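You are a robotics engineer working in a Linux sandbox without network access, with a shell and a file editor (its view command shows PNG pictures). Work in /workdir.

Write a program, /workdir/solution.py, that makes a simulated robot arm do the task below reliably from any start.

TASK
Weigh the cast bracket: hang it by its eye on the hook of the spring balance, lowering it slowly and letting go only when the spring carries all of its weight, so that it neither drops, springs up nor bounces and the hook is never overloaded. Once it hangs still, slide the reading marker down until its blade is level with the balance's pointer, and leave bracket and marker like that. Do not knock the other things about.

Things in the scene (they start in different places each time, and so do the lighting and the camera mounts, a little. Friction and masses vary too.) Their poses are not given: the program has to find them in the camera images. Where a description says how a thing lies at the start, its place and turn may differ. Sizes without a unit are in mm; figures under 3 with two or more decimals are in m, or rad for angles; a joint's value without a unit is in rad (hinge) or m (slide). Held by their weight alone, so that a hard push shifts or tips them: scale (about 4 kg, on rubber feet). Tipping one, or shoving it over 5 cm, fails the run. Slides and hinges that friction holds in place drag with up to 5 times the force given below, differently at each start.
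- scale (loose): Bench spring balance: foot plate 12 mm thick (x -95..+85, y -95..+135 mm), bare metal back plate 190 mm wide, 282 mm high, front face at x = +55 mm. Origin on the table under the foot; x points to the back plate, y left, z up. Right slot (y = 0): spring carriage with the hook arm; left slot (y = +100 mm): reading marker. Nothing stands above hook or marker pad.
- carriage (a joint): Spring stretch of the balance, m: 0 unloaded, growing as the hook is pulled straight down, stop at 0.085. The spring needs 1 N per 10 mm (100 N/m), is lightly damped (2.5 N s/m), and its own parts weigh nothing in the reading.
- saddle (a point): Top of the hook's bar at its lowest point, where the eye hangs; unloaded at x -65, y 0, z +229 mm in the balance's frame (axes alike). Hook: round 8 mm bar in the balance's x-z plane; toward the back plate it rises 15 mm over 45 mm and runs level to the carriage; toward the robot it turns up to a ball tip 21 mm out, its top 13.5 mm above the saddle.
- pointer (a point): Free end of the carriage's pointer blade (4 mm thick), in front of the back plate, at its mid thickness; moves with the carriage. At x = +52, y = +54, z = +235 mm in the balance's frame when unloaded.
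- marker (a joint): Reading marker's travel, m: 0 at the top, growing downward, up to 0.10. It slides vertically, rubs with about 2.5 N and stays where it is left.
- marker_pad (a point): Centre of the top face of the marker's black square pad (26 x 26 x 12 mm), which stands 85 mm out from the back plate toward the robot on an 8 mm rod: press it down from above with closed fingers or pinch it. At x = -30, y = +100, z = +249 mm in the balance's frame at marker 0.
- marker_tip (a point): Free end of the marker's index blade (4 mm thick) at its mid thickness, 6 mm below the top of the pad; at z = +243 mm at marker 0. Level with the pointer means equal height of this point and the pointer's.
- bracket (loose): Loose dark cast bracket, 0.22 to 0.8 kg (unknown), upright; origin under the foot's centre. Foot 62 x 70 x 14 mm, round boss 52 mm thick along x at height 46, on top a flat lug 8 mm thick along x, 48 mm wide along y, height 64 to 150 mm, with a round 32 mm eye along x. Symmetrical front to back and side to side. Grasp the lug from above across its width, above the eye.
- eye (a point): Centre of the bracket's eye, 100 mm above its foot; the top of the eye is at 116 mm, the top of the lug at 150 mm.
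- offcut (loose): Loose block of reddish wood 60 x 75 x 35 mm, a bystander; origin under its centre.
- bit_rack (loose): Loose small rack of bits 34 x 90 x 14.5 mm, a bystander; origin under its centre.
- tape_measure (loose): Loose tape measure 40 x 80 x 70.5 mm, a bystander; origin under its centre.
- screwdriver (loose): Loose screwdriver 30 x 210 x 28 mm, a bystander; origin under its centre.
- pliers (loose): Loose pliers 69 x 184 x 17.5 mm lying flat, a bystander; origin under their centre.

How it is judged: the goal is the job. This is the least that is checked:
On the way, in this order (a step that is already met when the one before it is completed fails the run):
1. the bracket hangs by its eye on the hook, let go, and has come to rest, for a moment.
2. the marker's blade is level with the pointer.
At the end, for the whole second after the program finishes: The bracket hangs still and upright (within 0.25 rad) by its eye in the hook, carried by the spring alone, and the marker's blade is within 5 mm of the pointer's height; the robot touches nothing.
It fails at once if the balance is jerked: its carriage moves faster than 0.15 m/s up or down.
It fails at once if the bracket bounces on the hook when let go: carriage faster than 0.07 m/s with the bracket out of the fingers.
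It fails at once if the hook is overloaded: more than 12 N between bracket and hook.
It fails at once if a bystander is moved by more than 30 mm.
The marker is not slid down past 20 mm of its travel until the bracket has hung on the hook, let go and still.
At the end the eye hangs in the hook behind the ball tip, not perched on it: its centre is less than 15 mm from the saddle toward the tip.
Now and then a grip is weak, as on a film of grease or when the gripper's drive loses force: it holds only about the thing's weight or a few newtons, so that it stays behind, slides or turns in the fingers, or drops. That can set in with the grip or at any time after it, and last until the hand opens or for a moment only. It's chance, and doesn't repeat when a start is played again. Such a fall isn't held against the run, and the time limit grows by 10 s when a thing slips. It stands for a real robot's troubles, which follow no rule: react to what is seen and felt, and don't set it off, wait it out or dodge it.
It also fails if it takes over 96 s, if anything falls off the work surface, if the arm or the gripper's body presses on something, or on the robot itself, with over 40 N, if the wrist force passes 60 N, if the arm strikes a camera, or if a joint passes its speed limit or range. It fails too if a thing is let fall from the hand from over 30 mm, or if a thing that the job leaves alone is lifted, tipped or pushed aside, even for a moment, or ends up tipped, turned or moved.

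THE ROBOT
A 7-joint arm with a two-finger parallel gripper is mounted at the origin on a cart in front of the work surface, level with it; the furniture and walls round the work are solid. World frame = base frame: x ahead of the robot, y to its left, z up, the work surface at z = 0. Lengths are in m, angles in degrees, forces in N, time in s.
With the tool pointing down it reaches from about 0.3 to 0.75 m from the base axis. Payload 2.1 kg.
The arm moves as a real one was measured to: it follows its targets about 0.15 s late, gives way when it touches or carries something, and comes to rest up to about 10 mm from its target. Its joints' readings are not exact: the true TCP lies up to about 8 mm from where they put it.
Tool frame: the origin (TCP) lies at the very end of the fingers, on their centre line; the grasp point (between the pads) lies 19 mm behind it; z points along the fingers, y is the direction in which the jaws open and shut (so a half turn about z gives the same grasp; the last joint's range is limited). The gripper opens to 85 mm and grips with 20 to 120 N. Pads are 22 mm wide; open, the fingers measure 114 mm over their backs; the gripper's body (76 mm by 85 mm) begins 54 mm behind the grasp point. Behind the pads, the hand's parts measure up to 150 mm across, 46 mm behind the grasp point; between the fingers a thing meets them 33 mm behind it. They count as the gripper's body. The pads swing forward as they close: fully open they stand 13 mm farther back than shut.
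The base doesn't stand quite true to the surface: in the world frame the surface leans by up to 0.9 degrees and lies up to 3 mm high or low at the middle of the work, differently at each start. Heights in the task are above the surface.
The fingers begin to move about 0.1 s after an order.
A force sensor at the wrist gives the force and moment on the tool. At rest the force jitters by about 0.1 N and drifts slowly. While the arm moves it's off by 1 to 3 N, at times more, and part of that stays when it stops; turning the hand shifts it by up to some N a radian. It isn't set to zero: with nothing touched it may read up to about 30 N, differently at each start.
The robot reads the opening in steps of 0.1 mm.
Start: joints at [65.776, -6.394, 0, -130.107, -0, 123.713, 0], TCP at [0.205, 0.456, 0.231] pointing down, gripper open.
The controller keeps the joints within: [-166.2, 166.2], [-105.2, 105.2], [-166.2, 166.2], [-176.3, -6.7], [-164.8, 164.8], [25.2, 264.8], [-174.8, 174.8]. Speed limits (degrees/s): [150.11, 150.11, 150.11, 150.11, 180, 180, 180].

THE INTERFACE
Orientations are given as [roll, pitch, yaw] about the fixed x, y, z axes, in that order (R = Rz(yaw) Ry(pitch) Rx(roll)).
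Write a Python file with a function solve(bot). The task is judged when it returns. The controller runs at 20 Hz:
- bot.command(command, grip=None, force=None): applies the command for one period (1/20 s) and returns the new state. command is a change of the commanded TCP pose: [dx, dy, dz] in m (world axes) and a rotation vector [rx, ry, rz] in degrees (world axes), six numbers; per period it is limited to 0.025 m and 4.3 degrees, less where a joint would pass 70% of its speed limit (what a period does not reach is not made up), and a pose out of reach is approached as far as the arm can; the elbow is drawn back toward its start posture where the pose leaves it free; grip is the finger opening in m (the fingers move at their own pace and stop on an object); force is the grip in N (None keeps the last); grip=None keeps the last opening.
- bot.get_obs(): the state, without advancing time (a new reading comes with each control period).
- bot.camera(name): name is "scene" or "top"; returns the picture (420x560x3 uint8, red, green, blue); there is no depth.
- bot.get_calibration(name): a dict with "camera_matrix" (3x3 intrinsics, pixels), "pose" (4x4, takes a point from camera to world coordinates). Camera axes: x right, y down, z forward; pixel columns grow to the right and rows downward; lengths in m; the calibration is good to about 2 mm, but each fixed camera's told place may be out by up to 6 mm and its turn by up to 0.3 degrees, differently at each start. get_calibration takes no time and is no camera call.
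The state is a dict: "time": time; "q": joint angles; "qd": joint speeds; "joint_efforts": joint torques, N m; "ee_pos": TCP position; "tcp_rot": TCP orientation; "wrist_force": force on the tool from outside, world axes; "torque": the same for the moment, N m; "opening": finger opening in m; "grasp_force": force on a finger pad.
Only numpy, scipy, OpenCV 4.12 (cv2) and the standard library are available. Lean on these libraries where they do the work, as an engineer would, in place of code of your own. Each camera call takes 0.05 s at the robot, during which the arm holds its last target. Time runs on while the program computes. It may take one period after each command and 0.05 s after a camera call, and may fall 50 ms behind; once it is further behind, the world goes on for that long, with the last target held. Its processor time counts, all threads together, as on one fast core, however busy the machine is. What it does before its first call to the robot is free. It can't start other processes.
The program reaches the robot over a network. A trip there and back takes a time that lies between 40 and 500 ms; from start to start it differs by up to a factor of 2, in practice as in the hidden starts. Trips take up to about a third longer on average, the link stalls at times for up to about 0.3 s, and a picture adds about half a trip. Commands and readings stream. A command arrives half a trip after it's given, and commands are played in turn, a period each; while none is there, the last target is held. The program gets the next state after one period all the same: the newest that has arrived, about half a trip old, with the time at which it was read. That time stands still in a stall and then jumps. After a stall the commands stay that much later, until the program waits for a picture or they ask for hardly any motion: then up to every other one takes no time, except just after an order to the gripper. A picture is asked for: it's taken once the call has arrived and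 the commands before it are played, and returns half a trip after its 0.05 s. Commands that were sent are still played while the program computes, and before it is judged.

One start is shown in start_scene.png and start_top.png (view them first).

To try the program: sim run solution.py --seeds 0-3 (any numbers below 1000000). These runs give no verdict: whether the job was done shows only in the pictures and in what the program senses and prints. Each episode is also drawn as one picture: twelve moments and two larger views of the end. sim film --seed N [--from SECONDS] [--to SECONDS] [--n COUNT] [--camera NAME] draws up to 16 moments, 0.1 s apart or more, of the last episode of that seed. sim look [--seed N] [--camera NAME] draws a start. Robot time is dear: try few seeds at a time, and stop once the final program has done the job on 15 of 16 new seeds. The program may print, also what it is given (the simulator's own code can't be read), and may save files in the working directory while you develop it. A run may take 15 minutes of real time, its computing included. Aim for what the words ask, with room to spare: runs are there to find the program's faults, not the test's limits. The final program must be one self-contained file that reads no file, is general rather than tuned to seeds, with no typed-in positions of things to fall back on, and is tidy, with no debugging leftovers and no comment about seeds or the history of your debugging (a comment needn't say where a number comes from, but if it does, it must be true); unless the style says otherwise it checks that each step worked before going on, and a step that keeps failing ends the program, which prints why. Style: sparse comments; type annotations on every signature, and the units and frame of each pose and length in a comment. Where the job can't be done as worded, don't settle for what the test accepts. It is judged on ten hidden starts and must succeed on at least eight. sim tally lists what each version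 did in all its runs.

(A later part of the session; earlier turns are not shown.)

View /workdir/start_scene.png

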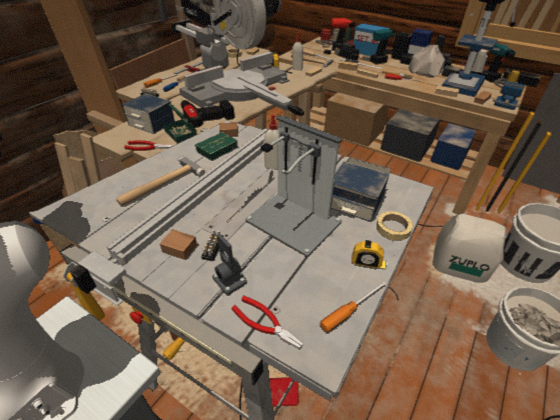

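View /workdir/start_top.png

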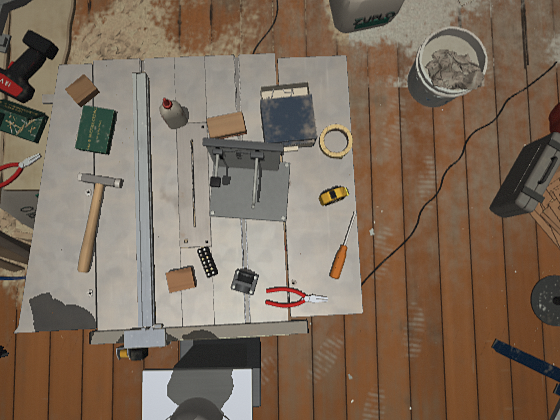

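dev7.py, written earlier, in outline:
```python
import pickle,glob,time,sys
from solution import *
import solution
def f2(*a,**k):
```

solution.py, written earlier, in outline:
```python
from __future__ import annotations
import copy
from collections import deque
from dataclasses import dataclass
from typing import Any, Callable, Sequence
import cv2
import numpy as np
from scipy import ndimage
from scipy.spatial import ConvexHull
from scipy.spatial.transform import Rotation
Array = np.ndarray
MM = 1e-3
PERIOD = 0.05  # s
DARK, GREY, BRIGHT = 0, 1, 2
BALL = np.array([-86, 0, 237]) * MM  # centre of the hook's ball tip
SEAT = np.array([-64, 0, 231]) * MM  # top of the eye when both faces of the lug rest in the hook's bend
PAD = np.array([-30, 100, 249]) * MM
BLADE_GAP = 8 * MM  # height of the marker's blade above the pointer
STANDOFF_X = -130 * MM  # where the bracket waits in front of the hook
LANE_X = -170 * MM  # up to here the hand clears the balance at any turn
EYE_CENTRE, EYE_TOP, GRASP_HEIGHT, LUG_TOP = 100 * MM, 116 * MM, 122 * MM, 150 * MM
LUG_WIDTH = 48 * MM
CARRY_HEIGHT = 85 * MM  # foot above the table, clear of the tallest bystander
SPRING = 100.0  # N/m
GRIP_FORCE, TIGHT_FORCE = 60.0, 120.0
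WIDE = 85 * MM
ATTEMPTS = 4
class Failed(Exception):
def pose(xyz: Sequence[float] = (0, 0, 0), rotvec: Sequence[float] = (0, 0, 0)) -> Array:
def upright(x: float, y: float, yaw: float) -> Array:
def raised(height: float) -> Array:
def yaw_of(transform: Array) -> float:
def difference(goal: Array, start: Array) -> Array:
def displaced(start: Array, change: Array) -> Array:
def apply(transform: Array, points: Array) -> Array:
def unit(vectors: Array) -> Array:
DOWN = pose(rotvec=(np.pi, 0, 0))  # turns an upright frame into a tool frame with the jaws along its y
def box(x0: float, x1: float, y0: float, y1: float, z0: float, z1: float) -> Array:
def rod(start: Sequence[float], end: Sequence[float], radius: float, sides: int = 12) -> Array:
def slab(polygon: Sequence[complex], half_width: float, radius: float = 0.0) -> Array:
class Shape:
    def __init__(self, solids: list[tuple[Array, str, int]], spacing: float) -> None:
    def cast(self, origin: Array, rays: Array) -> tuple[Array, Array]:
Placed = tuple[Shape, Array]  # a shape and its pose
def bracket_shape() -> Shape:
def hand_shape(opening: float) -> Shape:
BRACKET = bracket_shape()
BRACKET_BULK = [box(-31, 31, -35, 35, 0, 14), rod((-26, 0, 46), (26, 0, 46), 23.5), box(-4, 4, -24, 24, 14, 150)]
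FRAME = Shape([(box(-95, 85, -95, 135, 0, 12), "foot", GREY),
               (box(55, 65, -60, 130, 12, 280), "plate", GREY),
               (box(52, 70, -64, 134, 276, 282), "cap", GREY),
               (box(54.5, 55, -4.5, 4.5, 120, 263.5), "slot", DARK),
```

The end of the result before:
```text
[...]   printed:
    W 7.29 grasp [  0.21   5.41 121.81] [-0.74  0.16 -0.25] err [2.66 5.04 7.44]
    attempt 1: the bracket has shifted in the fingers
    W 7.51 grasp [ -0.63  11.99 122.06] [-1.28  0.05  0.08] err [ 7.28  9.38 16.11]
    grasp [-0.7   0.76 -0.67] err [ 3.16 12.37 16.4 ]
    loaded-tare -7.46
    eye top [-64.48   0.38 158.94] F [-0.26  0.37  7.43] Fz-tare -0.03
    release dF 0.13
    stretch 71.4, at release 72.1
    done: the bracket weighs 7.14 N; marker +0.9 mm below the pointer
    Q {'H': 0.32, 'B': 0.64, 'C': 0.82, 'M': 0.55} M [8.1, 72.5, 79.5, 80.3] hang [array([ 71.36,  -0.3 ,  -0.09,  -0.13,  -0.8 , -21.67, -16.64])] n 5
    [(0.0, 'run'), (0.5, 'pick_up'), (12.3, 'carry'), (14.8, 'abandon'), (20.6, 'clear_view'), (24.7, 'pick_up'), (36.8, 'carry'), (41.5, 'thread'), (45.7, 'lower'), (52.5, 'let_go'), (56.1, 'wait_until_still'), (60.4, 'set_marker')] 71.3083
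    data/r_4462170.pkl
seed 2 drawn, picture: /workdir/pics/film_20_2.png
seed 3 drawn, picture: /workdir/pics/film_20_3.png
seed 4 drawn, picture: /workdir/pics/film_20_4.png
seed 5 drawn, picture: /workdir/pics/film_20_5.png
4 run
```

```bash
cd /workdir; python3 show.py data/r_4515096.pkl 0 20 >/dev/null; cp v1.png v2.png; python3 show.py data/r_4462170.pkl 0 46 >/dev/null; python3 -c "
import cv2,numpy as np
cv2.imwrite('v1.png',np.vstack([cv2.imread('v1.png'),cv2.imread('v2.png')]))
import pickle
np.set_printoptions(precision=2,suppress=True,linewidth=200)
for f in ('4462170','4515096'):
  for t,_,pl,_,p,q in pickle.load(open('data/r_%s.pkl'%f,'rb'))['fits'][:13]: print(round(t,1),[n for n,_ in pl],p*1e3,q)
"
```

View /workdir/v1.png

View /workdir/v0.png

```text
0.5 ['F', 'C', 'M'] [ 690.91 -137.49   -0.13    7.09    1.9   -91.11   -0.68   -1.42    0.79    0.41    0.45   -0.37    0.66    1.36   -0.61   -0.26   -0.97    0.19    9.82] [0.77 0.83 0.56 0.93 0.41 0.61]
0.5 ['F', 'C', 'M', 'B'] [ 691.92 -136.95   -0.7     7.1     1.02  -92.42   -0.78   -2.08    1.76    0.95    0.7    -0.49    0.74    2.01   -0.75   -0.4    -1.45    0.2     9.03 -169.23   70.03 -626.22] [0.88 0.77 0.57 0.93 0.94 0.42 0.59 0.95]
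6.0 [0.08498700000000001] [ 4.08  8.44  1.17  0.92 -0.84] [0.53]
10.1 ['B'] [ 0.07 -0.99 -0.01 -2.53  0.16  2.14] [0.91]
14.8 ['B'] [ 3.19  1.88 17.58 -9.88  8.27] [0.69]
14.8 [0.047082000000000006] [ -3.48 -10.02   1.11   0.36  -0.22] [0.56]
24.7 ['F', 'C', 'M'] [ 691.24 -137.4    -0.31    6.61    1.99  -91.13   -0.77   -1.59    1.08    0.57    0.48   -0.41    0.74    1.53   -0.64   -0.28   -1.11    0.21    9.64] [0.78 0.82 0.54 0.92 0.43 0.62]
24.7 ['F', 'C', 'M', 'B'] [ 691.97 -136.96   -0.8     7.18    1.25  -92.18   -0.71   -2.1     1.72    0.99    0.74   -0.52    0.66    2.03   -0.57   -0.44   -1.49    0.22    8.98 -168.52   69.5  -634.41] [0.86 0.77 0.57 0.95 0.94 0.43 0.6  1.  ]
30.4 [0.08498700000000001] [ 2.67 10.39  0.1   0.25 -0.22] [0.49]
34.4 ['B'] [  0.26  -6.33  -0.04 -12.12  -1.34  -3.14] [0.8]
40.0 ['B'] [  4.77  -0.78   9.23 -13.3   12.76] [0.64]
40.0 [0.047082000000000006] [ -5.81 -14.91   0.31   0.26   0.29] [0.32]
59.4 ['C', 'B'] [ 71.45  -0.39  -0.09  -0.13   2.14 -23.18 -17.16] [0.83 0.71]
0.6 ['F', 'C', 'M'] [ 656.38 -214.97   -0.21    5.9     3.57 -168.24    2.12   -2.15    2.92   -0.05   -0.85   -0.1    -1.99    2.03   -2.62    0.84    0.68   -0.68    5.07] [0.79 0.62 0.66 0.88 0.48 0.63]
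0.6 ['F', 'C', 'M', 'B'] [ 656.81 -214.25    0.01    9.97   -0.2  -170.43    2.63   -2.7     3.7     0.45   -0.21    0.15   -2.51    2.57   -3.72    0.4     0.33   -1.12    5.06 -226.74   41.27 -223.73] [0.8  0.57 0.66 0.81 0.9  0.47 0.64 0.82]
5.7 [0.08498700000000001] [ 3.69 -0.88  0.64  0.2  -0.78] [0.55]
9.4 ['B'] [-0.37  0.8  -0.02  2.77 -3.66 -3.23] [0.77]
14.4 ['B'] [  2.48   3.71  23.9  -13.86   7.13] [0.72]
14.4 [0.046816] [-1.05 -1.17  1.    0.16 -0.13] [0.53]
30.6 ['C', 'B'] [ 45.    -2.4    0.05  -0.06   5.34 -18.54  -7.21] [0.72 0.76]
31.1 ['C', 'B'] [ 45.06  -2.51   0.06  -0.06   5.18 -19.72  -5.31] [0.69 0.78]
31.5 ['C', 'B'] [ 45.12  -2.35   0.06  -0.05   4.63 -20.54  -1.14] [0.73 0.75]
31.9 ['C', 'B'] [ 44.97  -2.46   0.05  -0.06   5.29 -19.81  -1.01] [0.7  0.77]
32.3 [0.0] [-2.08 -3.9   0.91  0.25 -0.01] [0.5]
32.3 ['M'] [4.88] [0.61]
37.4 ['M'] [47.04] [0.69]
```

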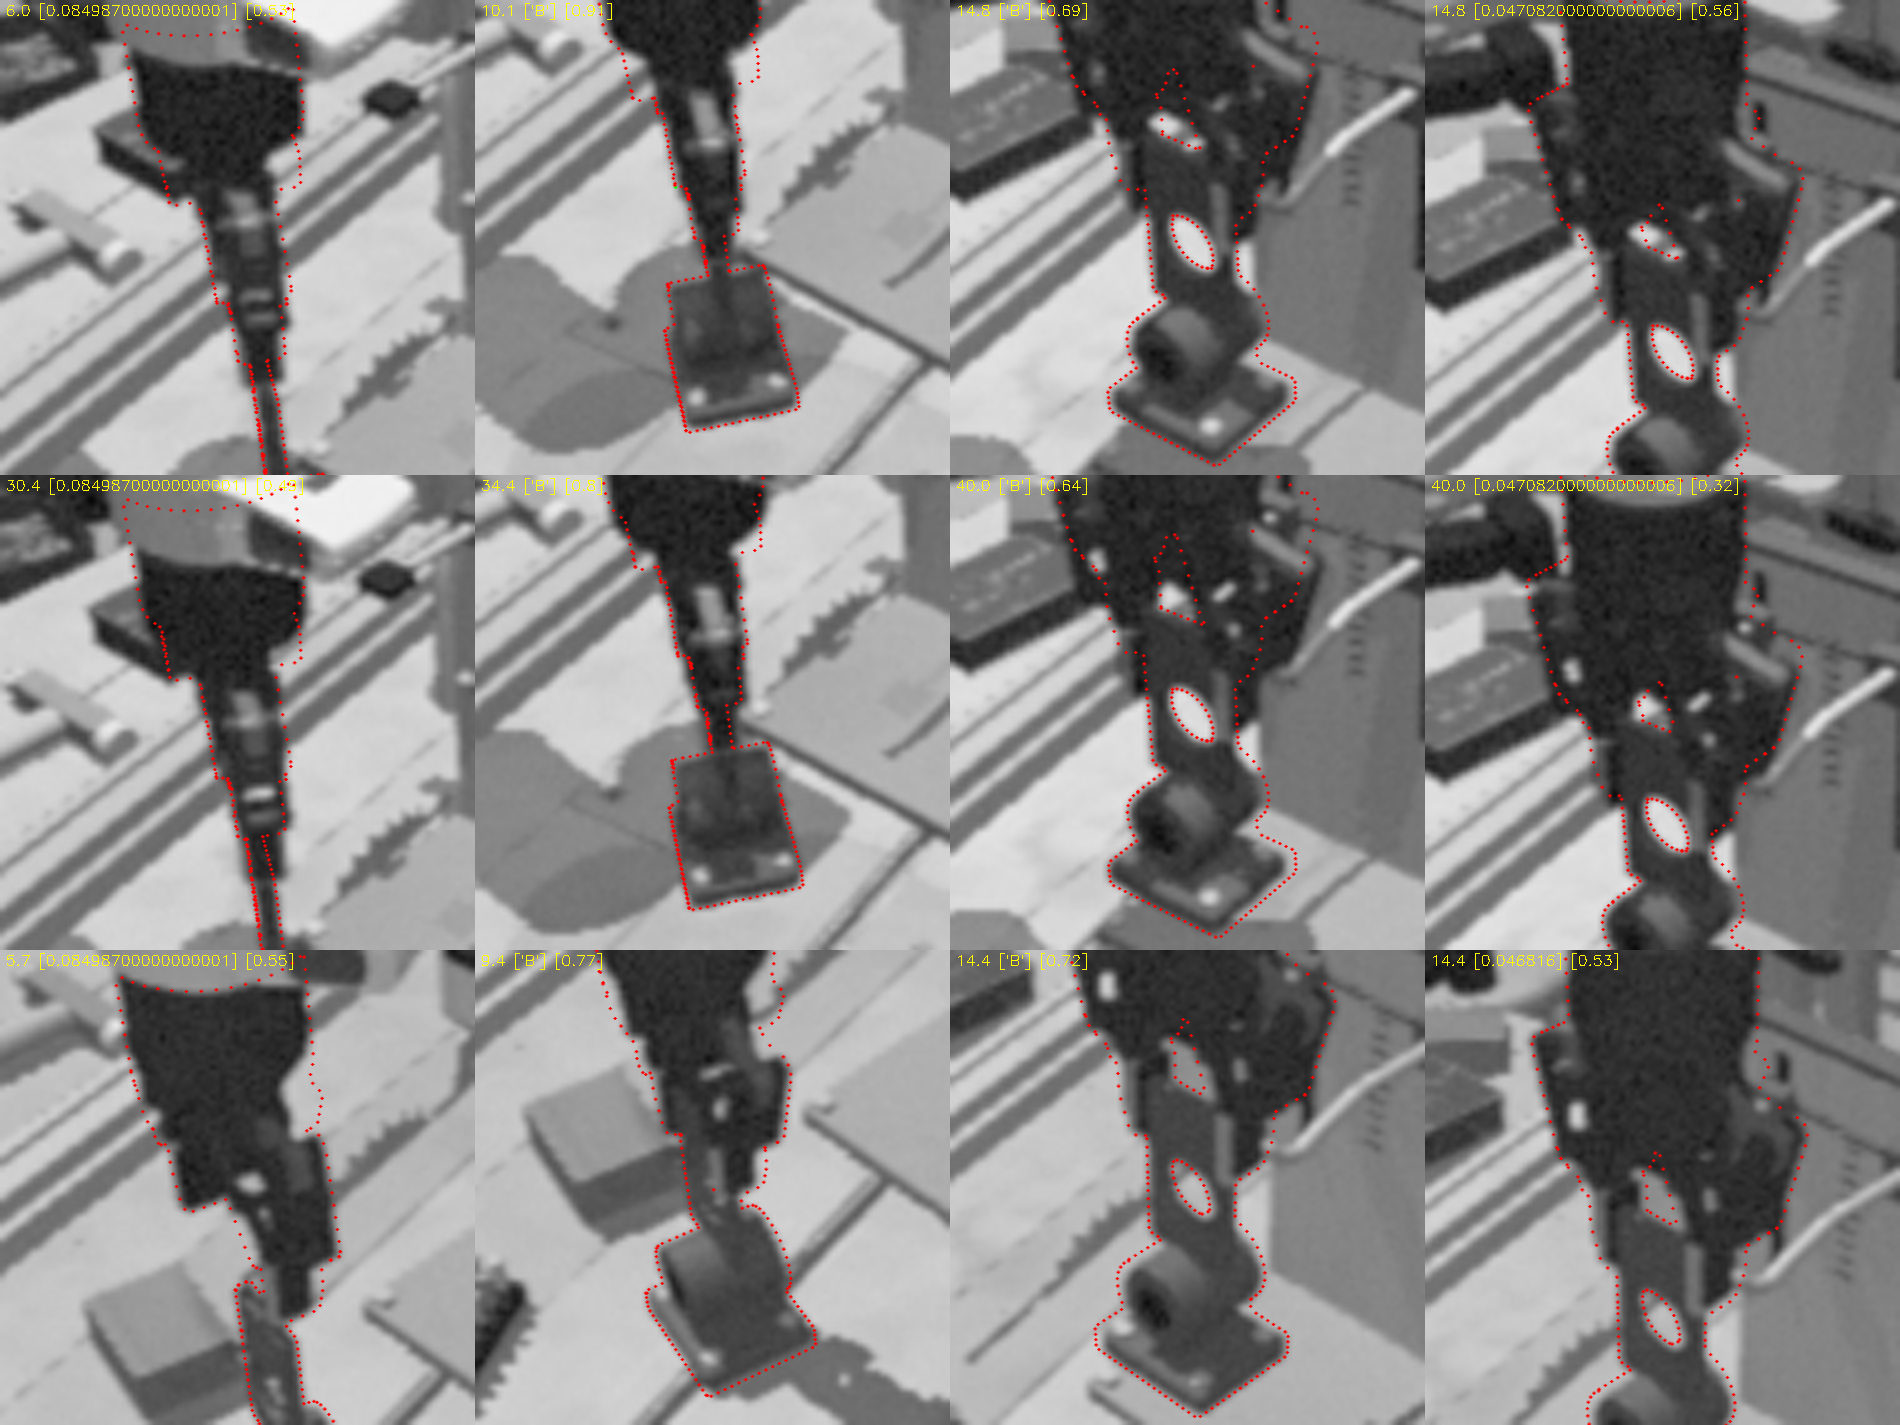

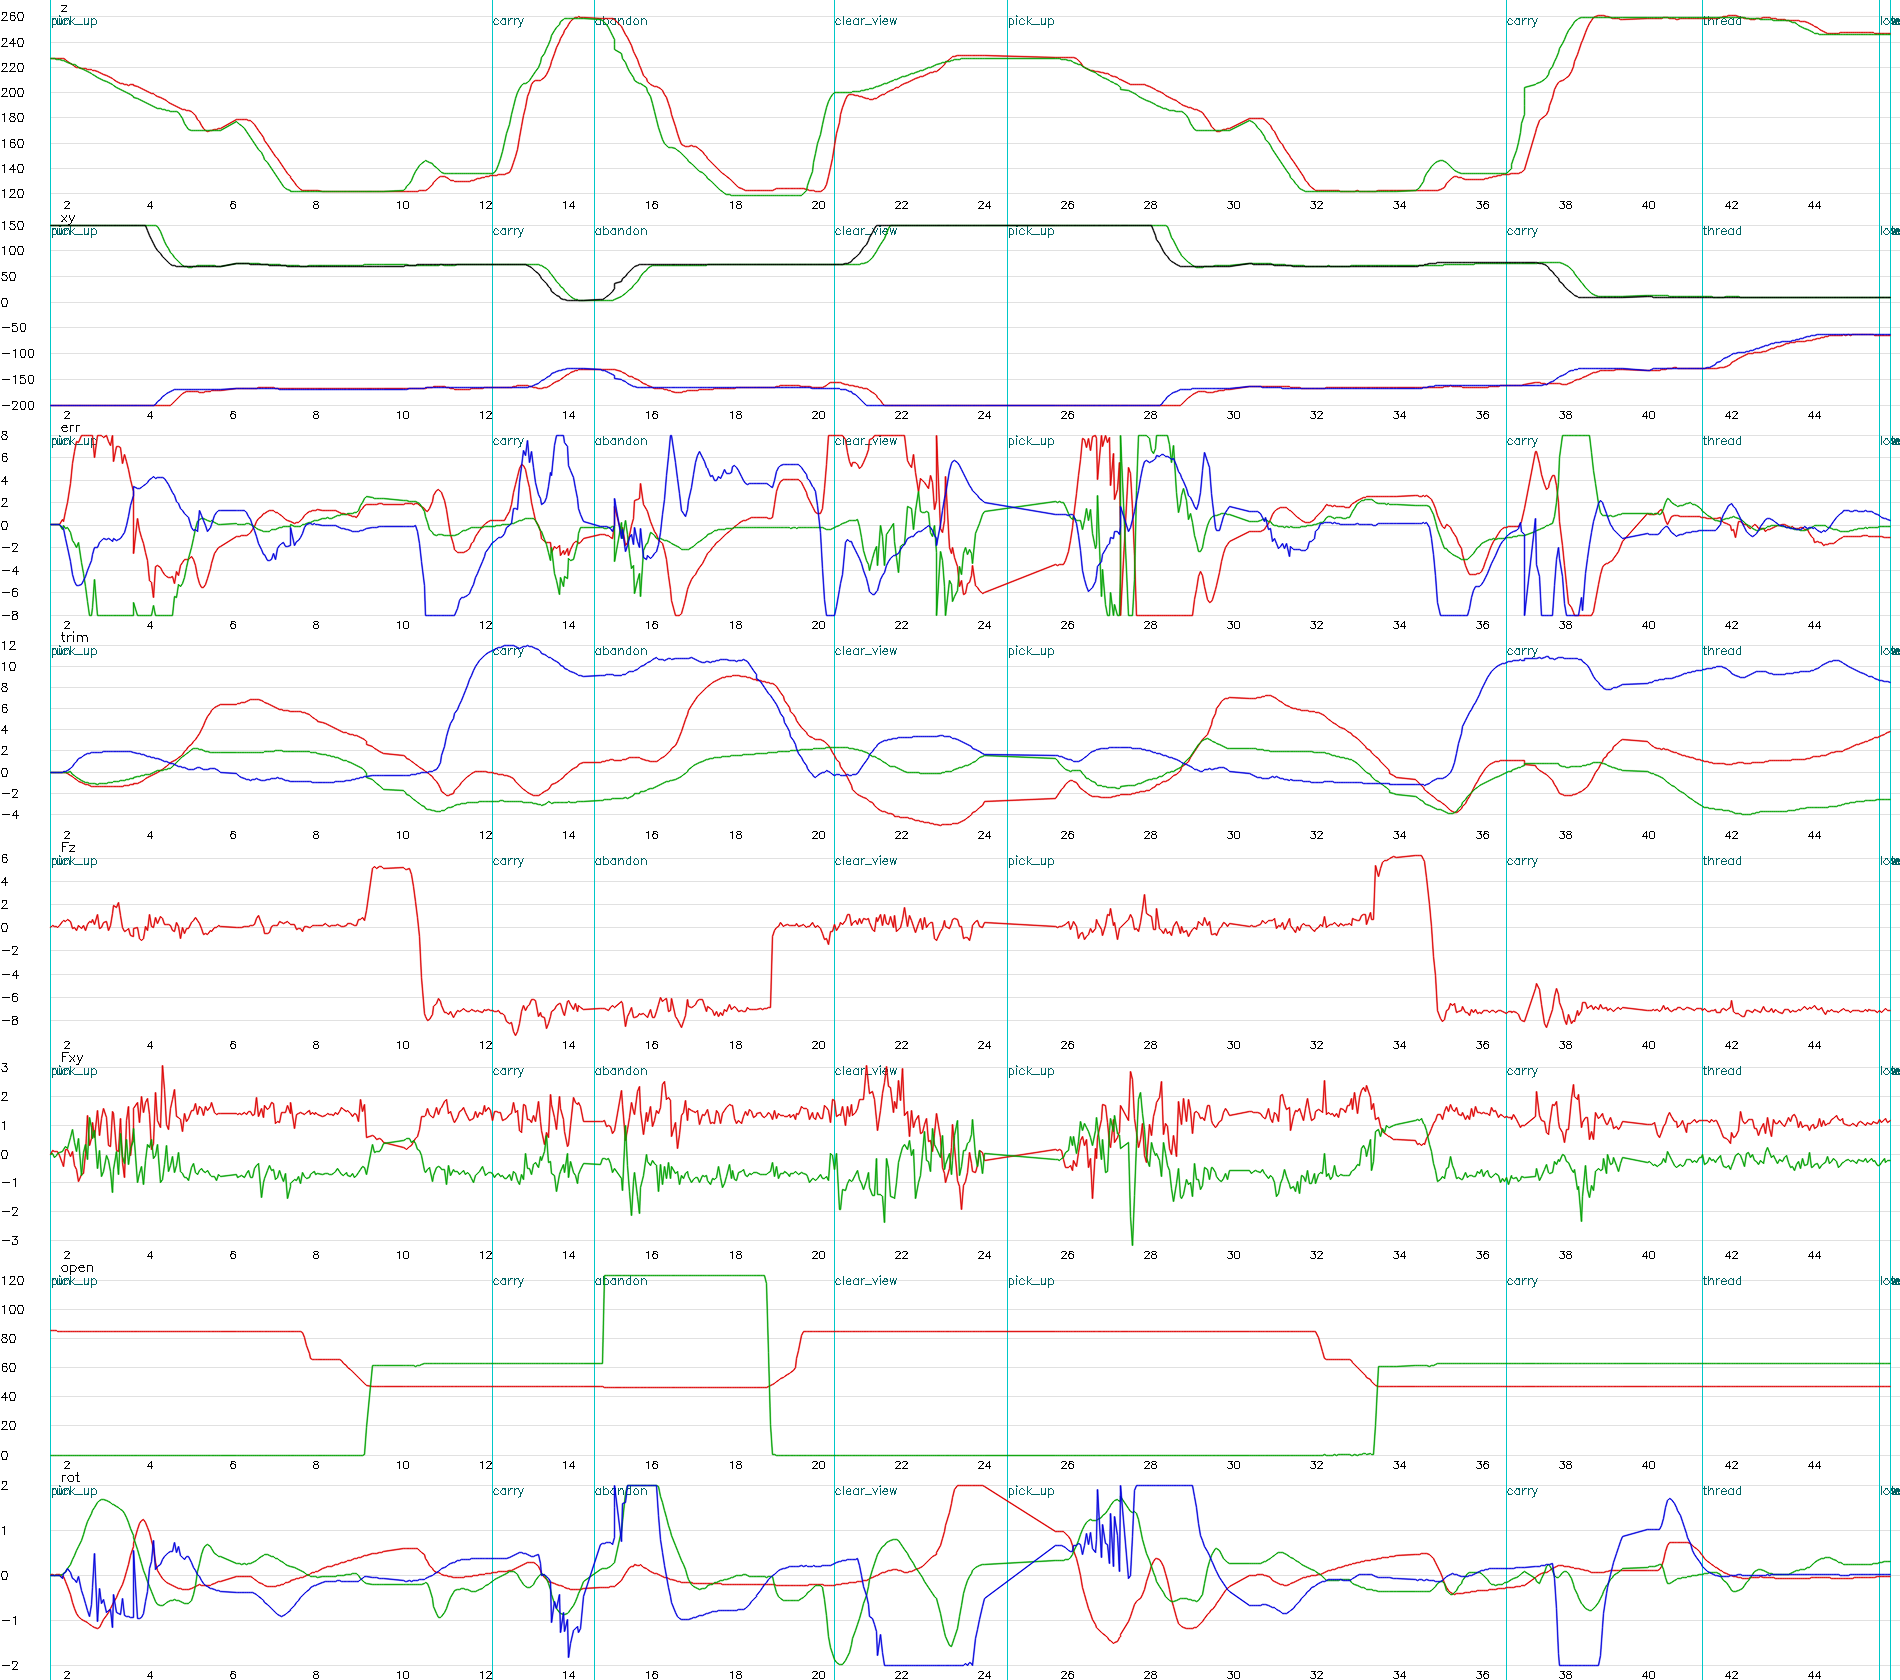

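```bash
cd /workdir; cat > dev8.py <<'E'
from dev7 import *
import solution, json
solution.fit=fit=solution.__dict__['fit'].__globals__['_f']
def told(st): return pose(st['ee_pos'],Rotation.from_euler('xyz',st['tcp_rot'],degrees=True).as_rotvec())
def mkview(D,vi):
    _,gr,K,P=D['views'][vi]; v=View(np.dstack([gr]*3),K,P); v.grey=gr.astype(np.float32); return v
def dataset():
  out=[]
  for e,f in enumerate(sorted(glob.glob('data/r_*'))):
    D=pickle.load(open(f,'rb')); ts=np.array([l['time'] for l in D['steps']]); done=set()
    for t,vi,pl,hid,p,q in D['fits']:
        if len(p)>10 or vi in done or (pl[0][0]=='C'): continue
        done.add(vi); st=D['steps'][np.searchsorted(ts,t,'right')-1]
        B=[(BRACKET,T) for n,T in pl+hid if n=='B']
        if pl[0][0]=='M' and pl[0][1][2,3]<-.02 and len(done)%2: continue
        out.append((e,mkview(D,vi),told(st),st['opening'],B,pl[0][0]))
  return out
HP=dict(cw=12.5,cr=6.,dw=10.,dr=6.,sw=17.,sr=5.5,kw=12.5,kr=6.,ft=13.5,t0=7.,t1=18.,br=37.5,cz=-140.,flz=-180.,flr=43.,mx=30.,my=36.,mz=-125.,bx=18.,by=30.,bz=-108.,px=18.,py=22.,pz=-88.,lz=1.,ey=32.,ez=-3.8,hy=18.,hz=-6.5)
def hs(opening,h):
    gap = opening / MM / 2
    turn = np.exp(1j * (np.arccos((gap - 5.7) / 57.5) - np.arctan2(44, 37)))
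    root, drive = 13.2 - 101.7j+1j*h['lz'], 30.6 - 107.7j+1j*h['lz']
    knuckle, elbow = root + (37 + 44j) * turn, drive + (h['ey']+1j*h['ez']) * turn
    heel, tip = knuckle + h['hy']+1j*h['hz'], gap + (knuckle.imag + 44.5-h['lz']) * 1j
    finger = [slab([elbow, heel], h['cw'], h['cr']), slab([drive, elbow], h['dw'], h['dr']), slab([root, knuckle], h['sw'], h['sr']),
              slab([knuckle, heel], h['kw'], h['kr']),
              slab([tip, tip + h['t0'], tip + h['ft'] - 1j*h['t1'], tip + h['ft'] - 44j, tip + 7 - 44j, tip - 37.5j], 11)]
    R=lambda x,y,z:np.array([(a*x,b*y,z) for a in(-1,1) for b in (-1,1)])
    body = [np.vstack([rod((0, 0, h['flz']), (0, 0, h['cz']), h['br'], 16),rod((0,0,h['mz']-1),(0,0,h['mz']),1,16)*(h['mx'],h['my'],1)]), np.vstack([R(h['bx'],h['by'],h['mz']),R(h['bx'],h['by'],h['bz']),R(h['px'],h['py'],h['pz'])])]
    dark = body + finger + [c * (1, -1, 1) for c in finger]
    return Shape([(c, "hand", DARK) for c in dark] + [(rod((0, 0, -260), (0, 0, h['flz']), h['flr'], 24), "", GREY)],6 * MM)
if __name__=='__main__':
  data=dataset(); print(len(data)); NE=max(d[0] for d in data)+1
  # signed misfit of the bracket by region
  acc={}
  for e,v,T,o,B,n in data:
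    if not B: continue
    ed=outline(v,BRACKET,B[0][1],[(hand_shape(o),T)]); m=Match(v,ed,B[0][1],2); r=m.misfit(v,B[0][1])*ed.polarity; P=ed.points*1e3
    for k,sel in dict(foot=P[:,2]<14.1,web=(P[:,2]>14.1)&(np.abs(P[:,1])>19.9)&(np.abs(P[:,0])==20),boss=np.abs(np.hypot(P[:,1],P[:,2]-46)-23.3)<.5,lug=(np.abs(P[:,1])>23.9)&(P[:,2]>70)&(P[:,2]<115),top=P[:,2]>149,eye=np.hypot(P[:,1],P[:,2]-100)<17).items():
        acc.setdefault(k,[]).extend(r[sel&(m.weights>.5)])
  print({k:(len(a),np.round(np.median(a),2)) for k,a in acc.items() if a})
  off=np.zeros((NE,3)); loc=np.zeros((len(data),3))
  def shapes(h):
    c={}
    for d in data:
        k=round(d[3]/.003)
        if k not in c: c[k]=hs(d[3],h)
    return [c[round(d[3]/.003)] for d in data]
  def fitoff(h):
    H=shapes(h)
    for e in range(NE):
        idx=[i for i,d in enumerate(data) if d[0]==e]
        ac=data[idx[0]][1].across(data[idx[0]][2][:3,3])
        p,q=fit(lambda p:[(data[i][1],[(H[i],pose(p@ac)@data[i][2])]) for i in idx],off[e]@ac.T,np.ones(2)*.004,(),(5,3,2,1.5)); off[e]=p@ac
        for i in idx:
            v,T=data[i][1:3]; ac=v.across(T[:3,3]); p,q=fit(lambda p:[(v,[(H[i],pose(off[e]+p@ac)@T)])],[0,0],np.ones(2)*.001,data[i][4],(2,1.5)); loc[i]=off[e]+p@ac
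    print(off*1e3)
  def score(h):
    s=[]
    for H,l,(e,v,T,o,B,n) in zip(shapes(h),loc,data):
        T=pose(l)@T; o=outline(v,H,T,B); m=Match(v,o,T,2.5); r=m.misfit(v,T)
        s.append((m.weights*np.exp(-r**2/(2*.7**2))).mean())
    return np.mean(s)
  h=dict(HP)
  for stp in (3,2,1,1,.5):
    fitoff(h); b=score(h)
    for k in h:
        for sg in (1,-1):
            while True:
                h2={**h,k:h[k]+sg*stp}
                try: c=score(h2)
                except Exception: break
                if c>b+1e-3 and abs(h2[k]-HP[k])<=12: h,b=h2,c
                else: break
    print(b,h)
  json.dump(h,open('hp.json','w'))
  ims=[]
  for H,l,(e,v,T,o,B,n) in zip(shapes(h),loc,data):
    W,q=sight(v,H,T,B,.003); print(e,n,difference(W,T)[:3]*1e3,round(q,2))
    if not isinstance(n,str) and o>.08 or len(ims)<2:
        x,y=v.project(T[:3,3]).astype(int); im=np.zeros((540,480,3),np.uint8); a=draw(v,[(H,W)]+B,(x-40,y-75,x+40,y+15)); im[:len(a)]=a; ims.append(im)
  cv2.imwrite('v0.png',np.vstack([np.hstack(ims[:4]),np.hstack(ims[4:8])]))
E
time OMP_NUM_THREADS=1 python3 dev8.py
```

View /workdir/v0.png

```text
35
{'foot': (1920, np.float64(0.21)), 'web': (49, np.float64(0.77)), 'boss': (920, np.float64(0.85)), 'lug': (521, np.float64(0.18)), 'top': (323, np.float64(0.45)), 'eye': (628, np.float64(0.28))}
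[[-1.37 -0.73 -2.03]
 [-2.14 -0.05 -1.95]
 [-2.36  2.12 -0.12]
 [-1.1  -1.22 -1.68]
 [-4.54  0.81 -3.08]
 [-2.27  1.8  -0.42]]
0.5868635319363732 {'cw': 12.5, 'cr': 6.0, 'dw': 7.0, 'dr': 6.0, 'sw': 14.0, 'sr': 5.5, 'kw': 12.5, 'kr': 6.0, 'ft': 7.5, 't0': 7.0, 't1': 18.0, 'br': 37.5, 'cz': -131.0, 'flz': -180.0, 'flr': 43.0, 'mx': 30.0, 'my': 39.0, 'mz': -125.0, 'bx': 15.0, 'by': 30.0, 'bz': -108.0, 'px': 18.0, 'py': 22.0, 'pz': -79.0, 'lz': 1.0, 'ey': 32.0, 'ez': -3.8, 'hy': 18.0, 'hz': -6.5}
[[-1.42 -0.64 -1.99]
 [-2.15 -0.02 -1.94]
 [-2.38  2.2  -0.07]
 [-1.29 -1.43 -1.97]
 [-4.61  0.74 -3.18]
 [-2.16  1.73 -0.39]]
0.5930911712471403 {'cw': 12.5, 'cr': 6.0, 'dw': 7.0, 'dr': 6.0, 'sw': 14.0, 'sr': 5.5, 'kw': 12.5, 'kr': 6.0, 'ft': 7.5, 't0': 5.0, 't1': 18.0, 'br': 37.5, 'cz': -131.0, 'flz': -180.0, 'flr': 43.0, 'mx': 30.0, 'my': 39.0, 'mz': -125.0, 'bx': 15.0, 'by': 30.0, 'bz': -108.0, 'px': 18.0, 'py': 24.0, 'pz': -79.0, 'lz': 1.0, 'ey': 32.0, 'ez': -3.8, 'hy': 18.0, 'hz': -6.5}
[[-1.47 -0.73 -2.12]
 [-2.17 -0.07 -1.99]
 [-2.47  2.21 -0.13]
 [-1.33 -1.36 -1.97]
 [-4.72  0.63 -3.32]
 [-2.14  1.62 -0.46]]
0.5994765375872364 {'cw': 12.5, 'cr': 6.0, 'dw': 7.0, 'dr': 5.0, 'sw': 13.0, 'sr': 5.5, 'kw': 12.5, 'kr': 6.0, 'ft': 7.5, 't0': 5.0, 't1': 18.0, 'br': 37.5, 'cz': -131.0, 'flz': -179.0, 'flr': 43.0, 'mx': 30.0, 'my': 39.0, 'mz': -125.0, 'bx': 15.0, 'by': 30.0, 'bz': -108.0, 'px': 18.0, 'py': 24.0, 'pz': -79.0, 'lz': 1.0, 'ey': 32.0, 'ez': -3.8, 'hy': 18.0, 'hz': -6.5}
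[[-1.44 -0.57 -1.94]
 [-2.17 -0.03 -1.96]
 [-2.64  2.25 -0.23]
 [-1.06 -1.28 -1.67]
 [-4.81  0.65 -3.38]
 [-2.12  1.74 -0.35]]
0.6009792901694915 {'cw': 12.5, 'cr': 6.0, 'dw': 7.0, 'dr': 5.0, 'sw': 13.0, 'sr': 5.5, 'kw': 12.5, 'kr': 6.0, 'ft': 7.5, 't0': 5.0, 't1': 18.0, 'br': 37.5, 'cz': -131.0, 'flz': -179.0, 'flr': 43.0, 'mx': 30.0, 'my': 39.0, 'mz': -125.0, 'bx': 15.0, 'by': 30.0, 'bz': -108.0, 'px': 18.0, 'py': 24.0, 'pz': -79.0, 'lz': 1.0, 'ey': 32.0, 'ez': -3.8, 'hy': 18.0, 'hz': -6.5}
[[-1.45 -0.57 -1.95]
 [-2.16 -0.03 -1.96]
 [-2.64  2.25 -0.23]
 [-1.04 -1.28 -1.66]
 [-4.8   0.66 -3.37]
 [-2.12  1.74 -0.35]]
0.6061028448398869 {'cw': 12.5, 'cr': 6.0, 'dw': 7.0, 'dr': 5.0, 'sw': 12.5, 'sr': 6.0, 'kw': 12.5, 'kr': 6.0, 'ft': 7.5, 't0': 5.0, 't1': 18.0, 'br': 37.0, 'cz': -131.0, 'flz': -179.0, 'flr': 43.0, 'mx': 30.0, 'my': 39.0, 'mz': -125.0, 'bx': 15.0, 'by': 30.0, 'bz': -108.0, 'px': 18.0, 'py': 24.0, 'pz': -79.0, 'lz': 1.0, 'ey': 32.0, 'ez': -3.8, 'hy': 18.0, 'hz': -6.5}
0 0.08498700000000001 [-1.62 -0.37 -1.93] 0.72
0 B [-2.06  0.45 -1.42] 0.7
0 B [-1.34 -0.57 -2.17] 0.63
0 0.08498700000000001 [-1.19 -0.7  -1.8 ] 0.71
0 B [-1.84  0.37 -1.27] 0.77
0 B [-0.06 -1.61 -1.6 ] 0.66
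0 0.0 [-0.74 -1.47 -2.79] 0.73
0 M [-2.12 -0.27 -2.95] 0.72
0 M [-1.45  0.34 -1.59] 0.73
1 0.08498700000000001 [-1.53 -0.31 -1.59] 0.7
1 B [-1.97  0.55 -1.29] 0.74
1 B [-2.12 -0.04 -2.49] 0.61
1 0.0 [-2.16  0.52 -2.4 ] 0.67
1 M [-2.25 -0.09 -2.75] 0.71
1 M [-1.92  0.32 -2.07] 0.67
2 0.08498700000000001 [-1.57  2.69  1.  ] 0.74
2 B [-2.9   3.51  0.52] 0.77
2 B [-2.77  2.6  -0.98] 0.62
2 0.0 [-1.89  1.75 -0.88] 0.68
2 M [-2.35  2.45 -0.7 ] 0.71
3 0.08498700000000001 [-0.88 -0.98 -1.35] 0.58
3 B [-2.28  0.19 -1.93] 0.64
3 B [-0.42 -0.83 -1.43] 0.59
3 0.0 [ 1.3  -3.15 -2.13] 0.65
3 M [-1.1  -1.65 -3.22] 0.72
4 0.08498700000000001 [-4.19  0.94 -2.74] 0.68
4 B [-5.3   2.61 -2.53] 0.7
4 B [-3.74  0.81 -3.63] 0.71
4 0.0 [-3.76  0.98 -4.38] 0.77
4 M [-4.97  1.62 -4.45] 0.73
5 0.08498700000000001 [-1.99  2.44  0.27] 0.69
5 B [-2.81  2.82 -0.12] 0.72
5 B [-2.05  1.31 -1.01] 0.62
5 0.0 [-0.96  0.42 -0.76] 0.62
5 M [-2.2   1.54 -0.84] 0.68

real	1m30.979s
user	1m30.784s
sys	0m0.107s
```

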